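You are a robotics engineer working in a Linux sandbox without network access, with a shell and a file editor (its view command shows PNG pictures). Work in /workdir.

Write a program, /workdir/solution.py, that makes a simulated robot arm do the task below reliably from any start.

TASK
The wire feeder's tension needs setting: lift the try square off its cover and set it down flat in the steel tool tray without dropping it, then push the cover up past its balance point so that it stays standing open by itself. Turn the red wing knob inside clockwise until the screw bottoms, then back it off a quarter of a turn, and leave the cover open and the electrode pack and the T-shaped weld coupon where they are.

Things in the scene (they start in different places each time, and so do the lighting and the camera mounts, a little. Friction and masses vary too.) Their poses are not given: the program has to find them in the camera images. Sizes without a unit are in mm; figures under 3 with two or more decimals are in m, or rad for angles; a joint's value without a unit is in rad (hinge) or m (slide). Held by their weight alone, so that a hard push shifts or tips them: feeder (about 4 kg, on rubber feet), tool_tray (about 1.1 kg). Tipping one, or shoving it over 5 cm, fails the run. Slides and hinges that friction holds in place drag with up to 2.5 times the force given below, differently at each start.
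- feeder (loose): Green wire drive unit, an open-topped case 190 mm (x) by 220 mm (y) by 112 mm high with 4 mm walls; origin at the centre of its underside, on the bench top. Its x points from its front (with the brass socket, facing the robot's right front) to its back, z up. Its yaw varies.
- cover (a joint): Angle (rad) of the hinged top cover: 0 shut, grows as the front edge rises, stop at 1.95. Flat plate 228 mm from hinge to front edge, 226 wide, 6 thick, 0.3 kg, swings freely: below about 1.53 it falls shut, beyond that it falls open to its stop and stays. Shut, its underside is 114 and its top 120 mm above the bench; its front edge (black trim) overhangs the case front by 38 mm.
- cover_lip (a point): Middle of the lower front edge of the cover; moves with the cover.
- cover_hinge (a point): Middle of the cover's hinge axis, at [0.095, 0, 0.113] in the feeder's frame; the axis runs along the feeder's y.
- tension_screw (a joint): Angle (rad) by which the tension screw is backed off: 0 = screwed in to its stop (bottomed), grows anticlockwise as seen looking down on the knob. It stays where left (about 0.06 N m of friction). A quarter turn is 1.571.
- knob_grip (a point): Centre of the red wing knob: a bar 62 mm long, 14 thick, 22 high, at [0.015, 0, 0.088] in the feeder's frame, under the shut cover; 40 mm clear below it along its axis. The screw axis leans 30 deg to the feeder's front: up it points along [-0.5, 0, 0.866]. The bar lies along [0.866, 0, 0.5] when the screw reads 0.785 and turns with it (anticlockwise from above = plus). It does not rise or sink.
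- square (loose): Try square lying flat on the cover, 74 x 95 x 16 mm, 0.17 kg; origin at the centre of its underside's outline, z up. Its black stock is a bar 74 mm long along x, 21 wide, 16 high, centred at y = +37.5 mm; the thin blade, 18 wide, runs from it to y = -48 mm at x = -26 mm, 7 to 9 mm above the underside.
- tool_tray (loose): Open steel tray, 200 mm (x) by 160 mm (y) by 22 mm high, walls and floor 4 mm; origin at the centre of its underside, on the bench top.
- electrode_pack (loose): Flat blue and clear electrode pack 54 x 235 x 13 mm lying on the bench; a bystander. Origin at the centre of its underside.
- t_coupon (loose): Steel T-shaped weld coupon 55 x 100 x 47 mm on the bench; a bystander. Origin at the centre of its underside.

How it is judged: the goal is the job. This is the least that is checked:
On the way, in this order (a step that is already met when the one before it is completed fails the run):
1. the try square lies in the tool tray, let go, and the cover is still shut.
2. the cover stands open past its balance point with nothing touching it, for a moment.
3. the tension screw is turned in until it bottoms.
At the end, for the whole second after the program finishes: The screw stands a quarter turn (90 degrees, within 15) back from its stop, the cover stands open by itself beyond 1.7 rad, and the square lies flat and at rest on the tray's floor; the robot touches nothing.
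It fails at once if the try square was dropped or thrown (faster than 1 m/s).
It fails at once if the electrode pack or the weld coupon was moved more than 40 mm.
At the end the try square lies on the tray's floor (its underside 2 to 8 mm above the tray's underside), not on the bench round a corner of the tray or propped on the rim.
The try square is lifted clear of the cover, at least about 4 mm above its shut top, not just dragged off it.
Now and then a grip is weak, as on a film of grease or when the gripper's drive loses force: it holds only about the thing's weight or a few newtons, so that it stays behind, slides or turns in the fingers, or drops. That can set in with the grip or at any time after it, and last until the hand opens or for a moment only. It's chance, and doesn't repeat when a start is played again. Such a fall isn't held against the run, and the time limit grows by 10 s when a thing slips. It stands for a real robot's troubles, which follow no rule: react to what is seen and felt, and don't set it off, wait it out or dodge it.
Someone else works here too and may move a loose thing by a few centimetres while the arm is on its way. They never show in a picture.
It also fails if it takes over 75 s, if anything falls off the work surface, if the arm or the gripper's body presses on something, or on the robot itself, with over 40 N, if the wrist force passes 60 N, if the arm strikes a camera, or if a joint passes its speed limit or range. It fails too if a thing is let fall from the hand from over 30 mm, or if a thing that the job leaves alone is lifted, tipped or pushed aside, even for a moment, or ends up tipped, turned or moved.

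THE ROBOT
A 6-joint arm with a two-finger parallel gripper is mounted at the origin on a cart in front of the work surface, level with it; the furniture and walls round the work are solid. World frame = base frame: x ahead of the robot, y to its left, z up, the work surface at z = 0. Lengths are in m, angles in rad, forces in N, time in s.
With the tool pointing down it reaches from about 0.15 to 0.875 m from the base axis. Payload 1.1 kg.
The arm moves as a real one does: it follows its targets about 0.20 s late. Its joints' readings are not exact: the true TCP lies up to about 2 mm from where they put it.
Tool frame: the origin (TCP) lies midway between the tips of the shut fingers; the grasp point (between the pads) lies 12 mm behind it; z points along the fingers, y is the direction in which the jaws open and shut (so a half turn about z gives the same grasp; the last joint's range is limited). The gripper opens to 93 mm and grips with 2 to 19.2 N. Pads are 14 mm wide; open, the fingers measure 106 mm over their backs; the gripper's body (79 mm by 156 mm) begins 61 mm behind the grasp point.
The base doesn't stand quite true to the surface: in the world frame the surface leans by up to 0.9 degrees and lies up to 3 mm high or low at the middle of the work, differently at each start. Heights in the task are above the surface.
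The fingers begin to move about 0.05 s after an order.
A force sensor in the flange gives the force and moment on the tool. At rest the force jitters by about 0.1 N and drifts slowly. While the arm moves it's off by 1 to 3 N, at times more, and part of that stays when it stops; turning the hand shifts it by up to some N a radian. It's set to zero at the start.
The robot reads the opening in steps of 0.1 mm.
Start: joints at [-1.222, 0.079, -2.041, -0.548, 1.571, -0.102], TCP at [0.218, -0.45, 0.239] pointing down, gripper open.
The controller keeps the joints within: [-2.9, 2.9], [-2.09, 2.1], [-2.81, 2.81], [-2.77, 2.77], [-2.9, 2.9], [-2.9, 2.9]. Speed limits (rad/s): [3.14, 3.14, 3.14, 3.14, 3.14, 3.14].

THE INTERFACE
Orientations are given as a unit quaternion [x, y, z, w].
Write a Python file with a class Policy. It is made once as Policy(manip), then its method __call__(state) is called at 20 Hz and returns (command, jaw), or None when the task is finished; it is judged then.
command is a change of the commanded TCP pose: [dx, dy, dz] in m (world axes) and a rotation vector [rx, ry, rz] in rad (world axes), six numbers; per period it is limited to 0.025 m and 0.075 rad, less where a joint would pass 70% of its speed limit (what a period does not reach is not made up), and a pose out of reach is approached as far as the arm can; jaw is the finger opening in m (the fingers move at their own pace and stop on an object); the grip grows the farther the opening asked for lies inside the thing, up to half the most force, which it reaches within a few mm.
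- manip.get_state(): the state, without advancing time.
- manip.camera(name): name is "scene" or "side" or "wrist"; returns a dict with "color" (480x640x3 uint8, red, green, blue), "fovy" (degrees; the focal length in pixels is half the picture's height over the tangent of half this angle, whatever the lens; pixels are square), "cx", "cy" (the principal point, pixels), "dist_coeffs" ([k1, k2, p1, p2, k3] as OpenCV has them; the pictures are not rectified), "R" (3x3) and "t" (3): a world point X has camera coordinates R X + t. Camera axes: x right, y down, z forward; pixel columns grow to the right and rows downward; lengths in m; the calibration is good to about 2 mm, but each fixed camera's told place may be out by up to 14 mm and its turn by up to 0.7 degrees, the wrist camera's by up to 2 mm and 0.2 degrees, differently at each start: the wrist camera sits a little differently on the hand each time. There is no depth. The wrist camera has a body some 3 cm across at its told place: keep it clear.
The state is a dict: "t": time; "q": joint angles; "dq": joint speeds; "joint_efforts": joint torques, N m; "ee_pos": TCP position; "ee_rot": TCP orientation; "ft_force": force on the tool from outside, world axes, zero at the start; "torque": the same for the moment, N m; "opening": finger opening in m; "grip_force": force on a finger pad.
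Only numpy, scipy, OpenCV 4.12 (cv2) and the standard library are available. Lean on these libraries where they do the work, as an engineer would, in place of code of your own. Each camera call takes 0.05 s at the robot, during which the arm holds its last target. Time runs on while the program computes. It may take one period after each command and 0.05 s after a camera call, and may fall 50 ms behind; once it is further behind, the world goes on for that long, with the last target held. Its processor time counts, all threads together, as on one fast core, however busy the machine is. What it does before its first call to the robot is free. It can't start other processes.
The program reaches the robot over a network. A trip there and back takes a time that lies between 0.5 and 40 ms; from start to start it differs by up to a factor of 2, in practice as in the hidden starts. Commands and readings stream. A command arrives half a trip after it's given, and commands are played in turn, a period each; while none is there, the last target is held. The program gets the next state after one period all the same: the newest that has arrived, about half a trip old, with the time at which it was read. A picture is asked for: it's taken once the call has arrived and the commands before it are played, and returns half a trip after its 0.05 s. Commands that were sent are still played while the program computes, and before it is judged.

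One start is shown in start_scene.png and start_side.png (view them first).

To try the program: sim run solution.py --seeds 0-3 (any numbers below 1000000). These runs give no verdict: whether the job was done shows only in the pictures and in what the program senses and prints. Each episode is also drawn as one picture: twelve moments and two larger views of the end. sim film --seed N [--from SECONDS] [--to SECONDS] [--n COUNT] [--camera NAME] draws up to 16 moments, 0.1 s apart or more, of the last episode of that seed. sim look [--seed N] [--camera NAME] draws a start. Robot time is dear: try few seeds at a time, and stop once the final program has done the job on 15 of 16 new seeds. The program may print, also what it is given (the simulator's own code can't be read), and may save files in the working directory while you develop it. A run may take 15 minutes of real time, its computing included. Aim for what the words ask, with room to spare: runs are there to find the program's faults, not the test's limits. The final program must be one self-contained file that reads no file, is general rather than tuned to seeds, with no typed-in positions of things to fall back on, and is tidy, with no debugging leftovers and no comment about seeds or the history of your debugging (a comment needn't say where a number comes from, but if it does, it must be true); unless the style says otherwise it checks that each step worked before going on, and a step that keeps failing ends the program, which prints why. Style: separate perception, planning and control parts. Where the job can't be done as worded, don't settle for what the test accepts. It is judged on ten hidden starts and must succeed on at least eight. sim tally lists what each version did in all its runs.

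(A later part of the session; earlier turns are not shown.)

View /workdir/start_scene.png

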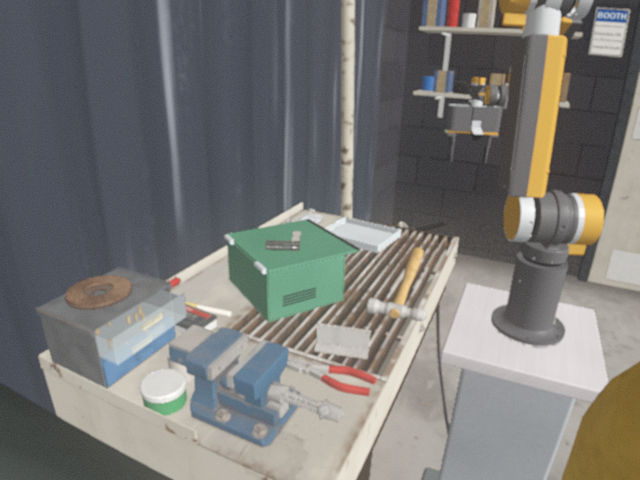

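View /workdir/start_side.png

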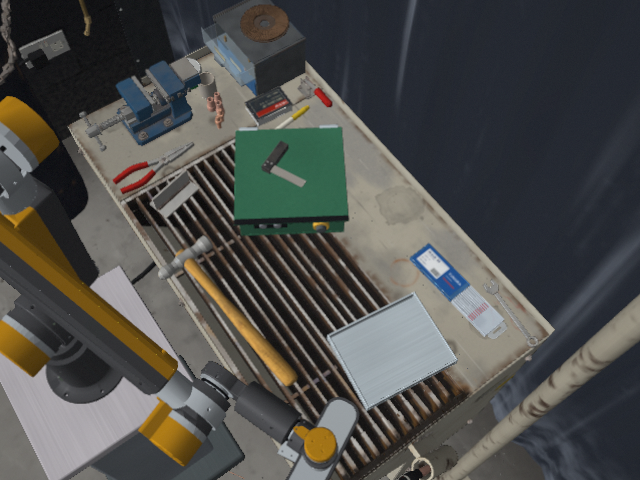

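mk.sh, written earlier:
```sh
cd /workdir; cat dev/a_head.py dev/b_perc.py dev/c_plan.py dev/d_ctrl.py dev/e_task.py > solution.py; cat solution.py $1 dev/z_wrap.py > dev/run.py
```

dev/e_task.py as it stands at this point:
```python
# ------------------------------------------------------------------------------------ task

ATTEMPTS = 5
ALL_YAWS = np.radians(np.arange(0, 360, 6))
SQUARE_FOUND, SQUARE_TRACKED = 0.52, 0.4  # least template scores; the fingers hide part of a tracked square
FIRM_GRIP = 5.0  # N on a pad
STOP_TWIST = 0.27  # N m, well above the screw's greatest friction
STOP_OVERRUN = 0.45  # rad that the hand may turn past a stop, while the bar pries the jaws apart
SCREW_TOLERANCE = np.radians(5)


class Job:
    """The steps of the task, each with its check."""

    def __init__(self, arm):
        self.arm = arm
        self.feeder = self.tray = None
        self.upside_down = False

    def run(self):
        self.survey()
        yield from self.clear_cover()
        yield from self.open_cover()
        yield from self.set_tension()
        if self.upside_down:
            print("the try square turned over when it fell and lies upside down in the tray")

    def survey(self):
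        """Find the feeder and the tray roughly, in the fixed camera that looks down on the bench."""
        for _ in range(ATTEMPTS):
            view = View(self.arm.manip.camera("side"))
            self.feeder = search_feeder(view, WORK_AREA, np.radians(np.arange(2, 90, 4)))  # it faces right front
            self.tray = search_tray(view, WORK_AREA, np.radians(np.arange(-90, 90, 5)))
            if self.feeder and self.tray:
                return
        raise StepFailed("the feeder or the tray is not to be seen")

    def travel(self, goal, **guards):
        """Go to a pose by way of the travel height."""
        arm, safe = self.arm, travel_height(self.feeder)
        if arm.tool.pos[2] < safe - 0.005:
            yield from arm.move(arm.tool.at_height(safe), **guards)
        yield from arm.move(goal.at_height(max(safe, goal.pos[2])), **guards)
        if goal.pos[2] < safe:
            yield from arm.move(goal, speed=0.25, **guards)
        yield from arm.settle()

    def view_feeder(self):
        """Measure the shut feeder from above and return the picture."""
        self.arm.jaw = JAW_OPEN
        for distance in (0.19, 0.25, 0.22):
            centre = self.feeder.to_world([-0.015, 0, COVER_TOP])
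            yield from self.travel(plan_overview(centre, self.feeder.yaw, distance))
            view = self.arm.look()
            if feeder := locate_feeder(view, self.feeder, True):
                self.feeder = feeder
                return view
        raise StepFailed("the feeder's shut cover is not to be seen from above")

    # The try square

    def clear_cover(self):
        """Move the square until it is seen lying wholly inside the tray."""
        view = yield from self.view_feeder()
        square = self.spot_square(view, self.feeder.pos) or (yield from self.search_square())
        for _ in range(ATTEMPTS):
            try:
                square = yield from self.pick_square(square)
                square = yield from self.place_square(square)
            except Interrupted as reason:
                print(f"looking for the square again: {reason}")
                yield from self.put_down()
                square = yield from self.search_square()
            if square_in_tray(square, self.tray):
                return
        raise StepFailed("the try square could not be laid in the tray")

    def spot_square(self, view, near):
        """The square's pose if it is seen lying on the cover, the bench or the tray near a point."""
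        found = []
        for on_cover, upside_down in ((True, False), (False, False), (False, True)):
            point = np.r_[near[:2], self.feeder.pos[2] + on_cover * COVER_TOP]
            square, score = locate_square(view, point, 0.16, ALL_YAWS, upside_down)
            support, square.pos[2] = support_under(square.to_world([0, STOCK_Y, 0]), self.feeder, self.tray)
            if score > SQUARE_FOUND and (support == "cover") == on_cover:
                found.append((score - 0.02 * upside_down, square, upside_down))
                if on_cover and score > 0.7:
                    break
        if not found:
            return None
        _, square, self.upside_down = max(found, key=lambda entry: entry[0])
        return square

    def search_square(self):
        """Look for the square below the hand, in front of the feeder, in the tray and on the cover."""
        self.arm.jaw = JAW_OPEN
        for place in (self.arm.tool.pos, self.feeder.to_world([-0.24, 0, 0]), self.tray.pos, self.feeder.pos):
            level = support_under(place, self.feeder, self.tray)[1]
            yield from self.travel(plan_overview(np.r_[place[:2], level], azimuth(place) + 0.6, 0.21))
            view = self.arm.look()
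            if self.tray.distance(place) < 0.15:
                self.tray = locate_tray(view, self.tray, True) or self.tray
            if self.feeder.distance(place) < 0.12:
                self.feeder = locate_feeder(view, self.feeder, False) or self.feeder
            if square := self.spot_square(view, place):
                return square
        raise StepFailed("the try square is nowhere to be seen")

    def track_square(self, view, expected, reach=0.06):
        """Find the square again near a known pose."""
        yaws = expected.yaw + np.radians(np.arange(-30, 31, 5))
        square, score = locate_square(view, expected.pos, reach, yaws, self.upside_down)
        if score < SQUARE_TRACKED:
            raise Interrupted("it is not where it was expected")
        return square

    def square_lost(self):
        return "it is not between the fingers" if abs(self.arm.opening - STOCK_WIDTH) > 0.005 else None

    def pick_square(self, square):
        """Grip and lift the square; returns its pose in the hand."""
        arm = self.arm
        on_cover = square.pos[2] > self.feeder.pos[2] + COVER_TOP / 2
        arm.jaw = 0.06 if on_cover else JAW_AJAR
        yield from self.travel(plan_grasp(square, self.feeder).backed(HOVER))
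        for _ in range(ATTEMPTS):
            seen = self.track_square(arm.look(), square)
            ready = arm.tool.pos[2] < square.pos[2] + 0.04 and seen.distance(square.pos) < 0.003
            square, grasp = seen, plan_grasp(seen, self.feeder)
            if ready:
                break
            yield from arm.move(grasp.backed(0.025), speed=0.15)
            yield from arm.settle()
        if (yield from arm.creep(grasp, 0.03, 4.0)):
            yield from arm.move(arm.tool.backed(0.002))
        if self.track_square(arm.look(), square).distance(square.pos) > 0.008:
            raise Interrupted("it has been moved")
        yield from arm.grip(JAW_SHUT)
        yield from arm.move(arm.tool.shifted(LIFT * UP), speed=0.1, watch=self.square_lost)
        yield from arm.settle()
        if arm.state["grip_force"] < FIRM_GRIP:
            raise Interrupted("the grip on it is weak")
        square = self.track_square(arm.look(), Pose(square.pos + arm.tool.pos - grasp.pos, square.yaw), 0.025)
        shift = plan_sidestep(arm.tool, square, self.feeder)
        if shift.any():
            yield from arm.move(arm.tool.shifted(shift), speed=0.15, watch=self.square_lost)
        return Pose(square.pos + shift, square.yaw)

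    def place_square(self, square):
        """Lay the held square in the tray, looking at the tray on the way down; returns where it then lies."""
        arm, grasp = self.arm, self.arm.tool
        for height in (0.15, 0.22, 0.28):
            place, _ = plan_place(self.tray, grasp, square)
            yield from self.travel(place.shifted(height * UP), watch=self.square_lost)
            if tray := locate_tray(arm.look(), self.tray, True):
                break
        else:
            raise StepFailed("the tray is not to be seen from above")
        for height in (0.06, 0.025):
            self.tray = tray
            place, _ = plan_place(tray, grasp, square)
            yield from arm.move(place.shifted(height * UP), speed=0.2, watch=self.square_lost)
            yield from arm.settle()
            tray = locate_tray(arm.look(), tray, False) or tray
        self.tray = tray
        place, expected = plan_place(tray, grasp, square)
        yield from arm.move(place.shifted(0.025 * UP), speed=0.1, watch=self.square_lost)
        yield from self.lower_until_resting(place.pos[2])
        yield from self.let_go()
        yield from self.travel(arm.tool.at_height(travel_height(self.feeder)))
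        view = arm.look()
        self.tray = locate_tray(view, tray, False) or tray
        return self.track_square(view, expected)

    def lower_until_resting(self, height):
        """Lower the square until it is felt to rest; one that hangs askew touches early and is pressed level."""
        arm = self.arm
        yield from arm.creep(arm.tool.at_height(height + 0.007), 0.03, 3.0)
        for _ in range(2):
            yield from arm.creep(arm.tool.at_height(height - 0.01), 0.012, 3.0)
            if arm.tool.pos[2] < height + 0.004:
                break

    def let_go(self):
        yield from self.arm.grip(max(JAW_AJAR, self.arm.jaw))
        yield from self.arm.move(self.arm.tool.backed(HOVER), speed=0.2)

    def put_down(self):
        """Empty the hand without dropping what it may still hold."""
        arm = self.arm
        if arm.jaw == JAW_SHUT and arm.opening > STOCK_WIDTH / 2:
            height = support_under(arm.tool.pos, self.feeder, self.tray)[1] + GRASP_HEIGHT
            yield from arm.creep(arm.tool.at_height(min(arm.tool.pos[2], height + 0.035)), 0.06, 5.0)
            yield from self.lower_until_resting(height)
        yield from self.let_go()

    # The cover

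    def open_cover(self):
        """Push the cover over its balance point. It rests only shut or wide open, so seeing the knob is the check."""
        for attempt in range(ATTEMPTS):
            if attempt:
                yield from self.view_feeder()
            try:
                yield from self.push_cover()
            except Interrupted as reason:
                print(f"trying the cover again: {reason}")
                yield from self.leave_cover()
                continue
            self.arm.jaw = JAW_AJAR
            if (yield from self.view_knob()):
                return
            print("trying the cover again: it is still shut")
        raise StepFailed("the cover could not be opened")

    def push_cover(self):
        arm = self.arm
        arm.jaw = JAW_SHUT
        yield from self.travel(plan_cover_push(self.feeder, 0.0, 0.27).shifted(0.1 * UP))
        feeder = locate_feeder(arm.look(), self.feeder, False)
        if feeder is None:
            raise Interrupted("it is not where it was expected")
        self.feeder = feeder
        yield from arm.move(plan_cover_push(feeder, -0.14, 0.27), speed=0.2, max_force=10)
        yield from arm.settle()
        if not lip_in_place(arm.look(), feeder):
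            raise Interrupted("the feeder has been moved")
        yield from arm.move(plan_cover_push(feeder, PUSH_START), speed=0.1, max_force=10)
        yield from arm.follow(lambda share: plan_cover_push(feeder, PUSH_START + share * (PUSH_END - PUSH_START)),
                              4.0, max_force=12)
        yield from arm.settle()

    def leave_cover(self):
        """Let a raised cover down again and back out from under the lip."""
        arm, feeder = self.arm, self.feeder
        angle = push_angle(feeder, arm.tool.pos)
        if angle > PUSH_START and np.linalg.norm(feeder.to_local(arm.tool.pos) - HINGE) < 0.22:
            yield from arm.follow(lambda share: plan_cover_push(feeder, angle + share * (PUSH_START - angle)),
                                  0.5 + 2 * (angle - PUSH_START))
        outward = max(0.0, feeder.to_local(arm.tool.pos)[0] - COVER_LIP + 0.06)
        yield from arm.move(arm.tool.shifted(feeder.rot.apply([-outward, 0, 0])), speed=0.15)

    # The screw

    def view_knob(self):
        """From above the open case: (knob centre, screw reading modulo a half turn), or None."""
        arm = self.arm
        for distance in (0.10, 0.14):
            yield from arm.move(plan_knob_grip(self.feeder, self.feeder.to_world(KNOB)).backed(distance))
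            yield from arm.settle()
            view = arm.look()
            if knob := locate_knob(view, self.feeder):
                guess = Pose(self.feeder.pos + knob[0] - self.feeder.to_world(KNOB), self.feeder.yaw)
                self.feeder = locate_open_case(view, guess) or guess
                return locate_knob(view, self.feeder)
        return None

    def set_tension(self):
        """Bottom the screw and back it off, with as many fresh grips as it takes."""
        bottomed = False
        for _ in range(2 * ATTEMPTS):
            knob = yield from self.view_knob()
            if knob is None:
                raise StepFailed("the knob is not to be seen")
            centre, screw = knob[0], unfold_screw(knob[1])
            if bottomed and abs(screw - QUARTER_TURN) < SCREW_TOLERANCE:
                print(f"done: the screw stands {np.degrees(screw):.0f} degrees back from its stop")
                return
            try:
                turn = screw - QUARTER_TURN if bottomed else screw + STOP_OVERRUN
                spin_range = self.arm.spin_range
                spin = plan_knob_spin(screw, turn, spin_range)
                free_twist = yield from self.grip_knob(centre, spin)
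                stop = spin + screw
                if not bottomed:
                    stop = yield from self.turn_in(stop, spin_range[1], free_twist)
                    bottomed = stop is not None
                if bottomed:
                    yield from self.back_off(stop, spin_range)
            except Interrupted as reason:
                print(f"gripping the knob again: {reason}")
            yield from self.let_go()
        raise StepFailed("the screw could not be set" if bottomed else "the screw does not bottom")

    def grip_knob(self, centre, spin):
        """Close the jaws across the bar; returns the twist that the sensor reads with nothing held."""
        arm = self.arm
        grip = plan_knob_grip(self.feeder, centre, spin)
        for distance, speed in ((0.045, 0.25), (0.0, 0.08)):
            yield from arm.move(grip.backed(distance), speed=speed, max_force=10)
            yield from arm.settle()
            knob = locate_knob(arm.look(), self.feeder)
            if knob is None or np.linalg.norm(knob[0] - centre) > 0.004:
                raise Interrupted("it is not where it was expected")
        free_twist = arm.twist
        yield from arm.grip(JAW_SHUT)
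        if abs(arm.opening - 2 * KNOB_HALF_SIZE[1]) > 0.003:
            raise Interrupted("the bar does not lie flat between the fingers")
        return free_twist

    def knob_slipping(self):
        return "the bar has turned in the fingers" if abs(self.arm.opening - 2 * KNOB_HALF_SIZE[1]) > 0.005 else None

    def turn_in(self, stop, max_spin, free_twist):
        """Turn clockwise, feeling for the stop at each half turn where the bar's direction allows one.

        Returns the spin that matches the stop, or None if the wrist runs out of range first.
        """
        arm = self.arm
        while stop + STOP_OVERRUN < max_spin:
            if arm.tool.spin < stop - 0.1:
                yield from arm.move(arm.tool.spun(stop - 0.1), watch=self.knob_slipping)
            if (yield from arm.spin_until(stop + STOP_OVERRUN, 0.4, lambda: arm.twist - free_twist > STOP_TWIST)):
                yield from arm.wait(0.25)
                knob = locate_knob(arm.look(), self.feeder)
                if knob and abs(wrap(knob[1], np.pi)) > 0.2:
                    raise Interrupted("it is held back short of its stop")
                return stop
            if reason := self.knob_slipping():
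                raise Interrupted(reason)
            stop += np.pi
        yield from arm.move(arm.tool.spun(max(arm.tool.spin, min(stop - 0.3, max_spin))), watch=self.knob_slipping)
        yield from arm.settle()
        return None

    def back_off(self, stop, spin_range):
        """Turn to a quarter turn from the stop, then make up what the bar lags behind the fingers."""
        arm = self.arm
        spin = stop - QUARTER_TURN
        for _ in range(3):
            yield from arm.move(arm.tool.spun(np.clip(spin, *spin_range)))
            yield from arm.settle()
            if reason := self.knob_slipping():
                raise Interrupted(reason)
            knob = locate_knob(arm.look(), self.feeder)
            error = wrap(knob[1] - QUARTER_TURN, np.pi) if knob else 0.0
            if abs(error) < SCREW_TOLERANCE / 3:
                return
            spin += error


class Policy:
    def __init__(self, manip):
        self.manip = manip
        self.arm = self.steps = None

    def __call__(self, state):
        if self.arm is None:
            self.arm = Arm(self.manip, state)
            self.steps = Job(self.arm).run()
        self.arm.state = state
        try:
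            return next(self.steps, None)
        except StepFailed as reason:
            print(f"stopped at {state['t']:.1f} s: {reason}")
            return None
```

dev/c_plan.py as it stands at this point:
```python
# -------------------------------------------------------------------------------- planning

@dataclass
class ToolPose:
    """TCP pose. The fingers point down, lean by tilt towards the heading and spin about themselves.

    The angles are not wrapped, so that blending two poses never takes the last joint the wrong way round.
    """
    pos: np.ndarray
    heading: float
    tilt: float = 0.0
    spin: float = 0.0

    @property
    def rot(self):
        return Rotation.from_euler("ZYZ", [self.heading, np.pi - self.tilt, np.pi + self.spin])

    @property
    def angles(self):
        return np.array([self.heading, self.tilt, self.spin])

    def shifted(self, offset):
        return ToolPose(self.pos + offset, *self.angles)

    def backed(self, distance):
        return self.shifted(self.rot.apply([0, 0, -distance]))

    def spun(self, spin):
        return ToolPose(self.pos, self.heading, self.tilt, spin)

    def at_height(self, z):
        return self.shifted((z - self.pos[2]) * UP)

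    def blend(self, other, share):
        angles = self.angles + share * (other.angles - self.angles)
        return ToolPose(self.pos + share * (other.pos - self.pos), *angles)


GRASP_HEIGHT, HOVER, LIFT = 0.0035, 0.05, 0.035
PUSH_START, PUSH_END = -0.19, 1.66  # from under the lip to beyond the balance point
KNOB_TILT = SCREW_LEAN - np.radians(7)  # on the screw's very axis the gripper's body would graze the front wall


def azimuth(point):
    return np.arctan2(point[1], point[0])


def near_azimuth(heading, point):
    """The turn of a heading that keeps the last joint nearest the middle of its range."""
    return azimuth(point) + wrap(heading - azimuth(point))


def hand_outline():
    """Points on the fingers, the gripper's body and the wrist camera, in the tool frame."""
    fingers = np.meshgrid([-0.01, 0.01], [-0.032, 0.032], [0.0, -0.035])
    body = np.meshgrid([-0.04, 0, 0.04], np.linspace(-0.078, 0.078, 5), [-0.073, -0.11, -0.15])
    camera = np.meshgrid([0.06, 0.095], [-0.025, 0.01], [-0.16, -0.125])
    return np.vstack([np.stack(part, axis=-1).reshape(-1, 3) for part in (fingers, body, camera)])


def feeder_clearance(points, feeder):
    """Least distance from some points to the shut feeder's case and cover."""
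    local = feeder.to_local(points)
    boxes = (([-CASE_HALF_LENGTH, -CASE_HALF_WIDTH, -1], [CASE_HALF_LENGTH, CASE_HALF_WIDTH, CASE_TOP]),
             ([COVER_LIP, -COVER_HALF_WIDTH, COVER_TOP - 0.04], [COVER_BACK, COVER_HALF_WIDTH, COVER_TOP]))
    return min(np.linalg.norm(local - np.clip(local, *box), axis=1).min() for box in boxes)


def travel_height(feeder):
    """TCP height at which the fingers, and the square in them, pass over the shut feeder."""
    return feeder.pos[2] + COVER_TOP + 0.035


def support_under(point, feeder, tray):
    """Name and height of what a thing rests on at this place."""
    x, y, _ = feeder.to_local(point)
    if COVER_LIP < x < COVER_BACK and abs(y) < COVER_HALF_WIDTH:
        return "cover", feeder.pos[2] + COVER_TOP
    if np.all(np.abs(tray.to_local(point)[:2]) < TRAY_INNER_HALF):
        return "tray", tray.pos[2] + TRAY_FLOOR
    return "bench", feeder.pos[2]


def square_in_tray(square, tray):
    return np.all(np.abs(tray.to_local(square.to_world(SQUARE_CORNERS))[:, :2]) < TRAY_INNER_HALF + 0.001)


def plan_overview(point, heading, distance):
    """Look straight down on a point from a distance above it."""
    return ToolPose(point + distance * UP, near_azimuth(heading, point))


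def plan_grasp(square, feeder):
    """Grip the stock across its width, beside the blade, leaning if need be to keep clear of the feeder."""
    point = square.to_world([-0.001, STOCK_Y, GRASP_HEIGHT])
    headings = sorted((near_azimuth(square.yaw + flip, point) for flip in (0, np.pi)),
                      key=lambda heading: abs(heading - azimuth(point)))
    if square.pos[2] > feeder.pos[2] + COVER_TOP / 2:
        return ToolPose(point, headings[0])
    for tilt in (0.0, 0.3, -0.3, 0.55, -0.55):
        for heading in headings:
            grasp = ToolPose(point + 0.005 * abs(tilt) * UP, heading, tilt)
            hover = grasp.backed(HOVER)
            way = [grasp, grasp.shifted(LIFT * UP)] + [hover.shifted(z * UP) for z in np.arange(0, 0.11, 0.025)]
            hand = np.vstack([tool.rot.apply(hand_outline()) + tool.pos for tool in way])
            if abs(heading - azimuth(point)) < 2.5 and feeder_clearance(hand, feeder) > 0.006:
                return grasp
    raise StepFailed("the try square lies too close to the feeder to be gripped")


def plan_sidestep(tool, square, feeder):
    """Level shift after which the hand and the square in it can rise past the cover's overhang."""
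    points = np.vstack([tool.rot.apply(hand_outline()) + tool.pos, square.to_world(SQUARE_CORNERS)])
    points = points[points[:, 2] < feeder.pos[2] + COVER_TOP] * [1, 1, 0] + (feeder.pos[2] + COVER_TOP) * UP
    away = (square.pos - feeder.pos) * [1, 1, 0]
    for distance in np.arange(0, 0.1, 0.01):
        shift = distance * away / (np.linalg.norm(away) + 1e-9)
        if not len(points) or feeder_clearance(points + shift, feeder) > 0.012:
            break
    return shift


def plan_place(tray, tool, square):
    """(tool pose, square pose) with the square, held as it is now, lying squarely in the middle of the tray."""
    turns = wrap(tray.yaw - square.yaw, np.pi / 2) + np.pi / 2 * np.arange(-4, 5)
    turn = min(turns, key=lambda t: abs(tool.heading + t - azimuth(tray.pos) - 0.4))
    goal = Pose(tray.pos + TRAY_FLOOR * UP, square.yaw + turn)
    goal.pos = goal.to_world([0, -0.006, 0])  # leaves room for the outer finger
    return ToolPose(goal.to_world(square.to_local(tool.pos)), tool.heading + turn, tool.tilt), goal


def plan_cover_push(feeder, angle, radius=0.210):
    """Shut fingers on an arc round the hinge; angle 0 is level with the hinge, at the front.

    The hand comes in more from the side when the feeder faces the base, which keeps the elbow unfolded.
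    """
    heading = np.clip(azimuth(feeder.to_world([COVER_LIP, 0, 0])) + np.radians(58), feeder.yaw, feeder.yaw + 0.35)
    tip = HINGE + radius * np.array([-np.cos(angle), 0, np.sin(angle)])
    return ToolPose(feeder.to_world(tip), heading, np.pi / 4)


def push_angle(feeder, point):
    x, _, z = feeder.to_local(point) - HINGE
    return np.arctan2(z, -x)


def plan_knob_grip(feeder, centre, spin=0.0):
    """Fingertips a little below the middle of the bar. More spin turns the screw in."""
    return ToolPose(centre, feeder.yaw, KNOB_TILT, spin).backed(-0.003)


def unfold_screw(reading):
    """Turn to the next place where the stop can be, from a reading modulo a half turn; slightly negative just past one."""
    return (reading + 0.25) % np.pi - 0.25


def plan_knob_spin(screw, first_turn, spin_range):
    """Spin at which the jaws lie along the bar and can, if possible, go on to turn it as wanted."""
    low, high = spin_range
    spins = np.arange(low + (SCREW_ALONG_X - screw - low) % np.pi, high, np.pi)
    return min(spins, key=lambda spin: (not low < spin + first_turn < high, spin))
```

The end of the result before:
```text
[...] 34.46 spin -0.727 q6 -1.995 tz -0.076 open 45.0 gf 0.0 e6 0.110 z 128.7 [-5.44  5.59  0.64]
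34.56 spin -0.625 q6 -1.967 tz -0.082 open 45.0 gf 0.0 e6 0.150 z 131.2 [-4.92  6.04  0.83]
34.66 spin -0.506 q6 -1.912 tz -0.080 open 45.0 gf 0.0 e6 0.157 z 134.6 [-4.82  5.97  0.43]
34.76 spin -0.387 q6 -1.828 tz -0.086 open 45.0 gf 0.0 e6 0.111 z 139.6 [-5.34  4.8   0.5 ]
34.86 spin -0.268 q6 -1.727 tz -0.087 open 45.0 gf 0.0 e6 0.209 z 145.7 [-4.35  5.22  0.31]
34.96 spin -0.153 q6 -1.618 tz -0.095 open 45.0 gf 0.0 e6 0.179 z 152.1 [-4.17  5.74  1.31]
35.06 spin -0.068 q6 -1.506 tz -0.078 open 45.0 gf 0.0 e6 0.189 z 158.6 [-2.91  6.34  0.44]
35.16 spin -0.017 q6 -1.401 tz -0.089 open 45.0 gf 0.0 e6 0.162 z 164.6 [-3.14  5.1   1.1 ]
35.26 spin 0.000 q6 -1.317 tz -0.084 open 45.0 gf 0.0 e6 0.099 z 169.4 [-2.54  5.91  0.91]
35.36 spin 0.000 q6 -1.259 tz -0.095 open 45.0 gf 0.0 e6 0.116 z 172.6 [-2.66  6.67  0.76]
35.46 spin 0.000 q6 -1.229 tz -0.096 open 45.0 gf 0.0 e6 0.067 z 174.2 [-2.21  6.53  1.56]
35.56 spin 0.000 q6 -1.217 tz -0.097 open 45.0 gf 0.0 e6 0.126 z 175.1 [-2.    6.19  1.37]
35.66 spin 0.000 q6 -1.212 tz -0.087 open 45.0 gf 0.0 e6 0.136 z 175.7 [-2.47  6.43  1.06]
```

```bash
cd /workdir; sed -i 's/^STOP_TWIST = 0.27/STOP_TWIST = 0.25/' dev/e_task.py; sed -i 's/GRASP_HEIGHT, HOVER, LIFT = 0.0035/GRASP_HEIGHT, HOVER, LIFT = 0.0025/' dev/c_plan.py
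cat > dev/x2.py <<'E'

import random as _r
_cmd=Arm.command
def _c(self,tool):
    ch,jaw=_cmd(self,tool)
    if not hasattr(self,'n'): self.n=0; self.thr=_r.SystemRandom().uniform(-0.2,-0.03)
    if self.n<5 and (self.n or (jaw==0 and self.opening>0.015 and self.state['ee_pos'][1]<self.thr)):
        if not self.n: print('INJECT drop',self.state['t'],self.state['ee_pos'])
        self.n+=1
        if self.n<3: jaw=0.03
    return ch,jaw
Arm.command=_c
_set=Job.set_tension
def _s(self):
    for k in range(2):
        c,s=yield from self.view_knob()
        lo,hi=self.arm.spin_range
        sp=max(np.arange(lo+(SCREW_ALONG_X-s-lo)%np.pi,hi,np.pi))
        yield from self.grip_knob(c,sp)
        yield from self.arm.move(self.arm.tool.spun(max(lo,sp-2.4))); yield from self.arm.settle()
        print('INJECT unscrew',s,sp,self.arm.tool.spin,self.arm.state['t'])
        yield from self.let_go()
    yield from _set(self)
Job.set_tension=_s
E
sh dev/mk.sh dev/x2.py; sim run dev/run.py --seeds 4-6
```

```text
seed 4: ran (39.43 s, 1.65 s of it while the program computed)
  peaks (forces smoothed over 0.04 s; joint_speed as a share of its limit): {'wrist_N': 14.03, 'joint_speed': 0.3}
  printed:
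    INJECT drop 8.325 [ 0.5213 -0.1253  0.1576]
    looking for the square again: it is not between the fingers
    looking for the square again: it has been moved
    looking for the square again: it has been moved
    looking for the square again: it has been moved
    looking for the square again: it has been moved
    stopped at 37.9 s: the try square could not be laid in the tray
    /workdir/dev/rec/1799217517114761561.pkl
seed 5: ran (12.32 s, 0.32 s of it while the program computed)
  peaks (forces smoothed over 0.04 s; joint_speed as a share of its limit): {'wrist_N': 2.34, 'joint_speed': 0.35}
  printed:
    INJECT drop 8.5333 [ 0.4673 -0.1278  0.1575]
    looking for the square again: it is not between the fingers
    stopped at 10.7 s: the try square lies too close to the feeder to be gripped
    /workdir/dev/rec/1799217468726694555.pkl
seed 6: ran (37.43 s, 0.89 s of it while the program computed)
  peaks (forces smoothed over 0.04 s; joint_speed as a share of its limit): {'wrist_N': 2.66, 'joint_speed': 0.44}
  printed:
    INJECT drop 8.1083 [ 0.5183 -0.0358  0.1603]
    looking for the square again: it is not between the fingers
    looking for the square again: it is not between the fingers
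    looking for the square again: it is not between the fingers
    looking for the square again: it is not between the fingers
    looking for the square again: it is not between the fingers
    stopped at 35.9 s: the try square could not be laid in the tray
    /workdir/dev/rec/1799217508007586632.pkl
seed 4 drawn, picture: /workdir/pics/film_12_4.png
seed 5 drawn, picture: /workdir/pics/film_12_5.png
seed 6 drawn, picture: /workdir/pics/film_12_6.png
3 run
```

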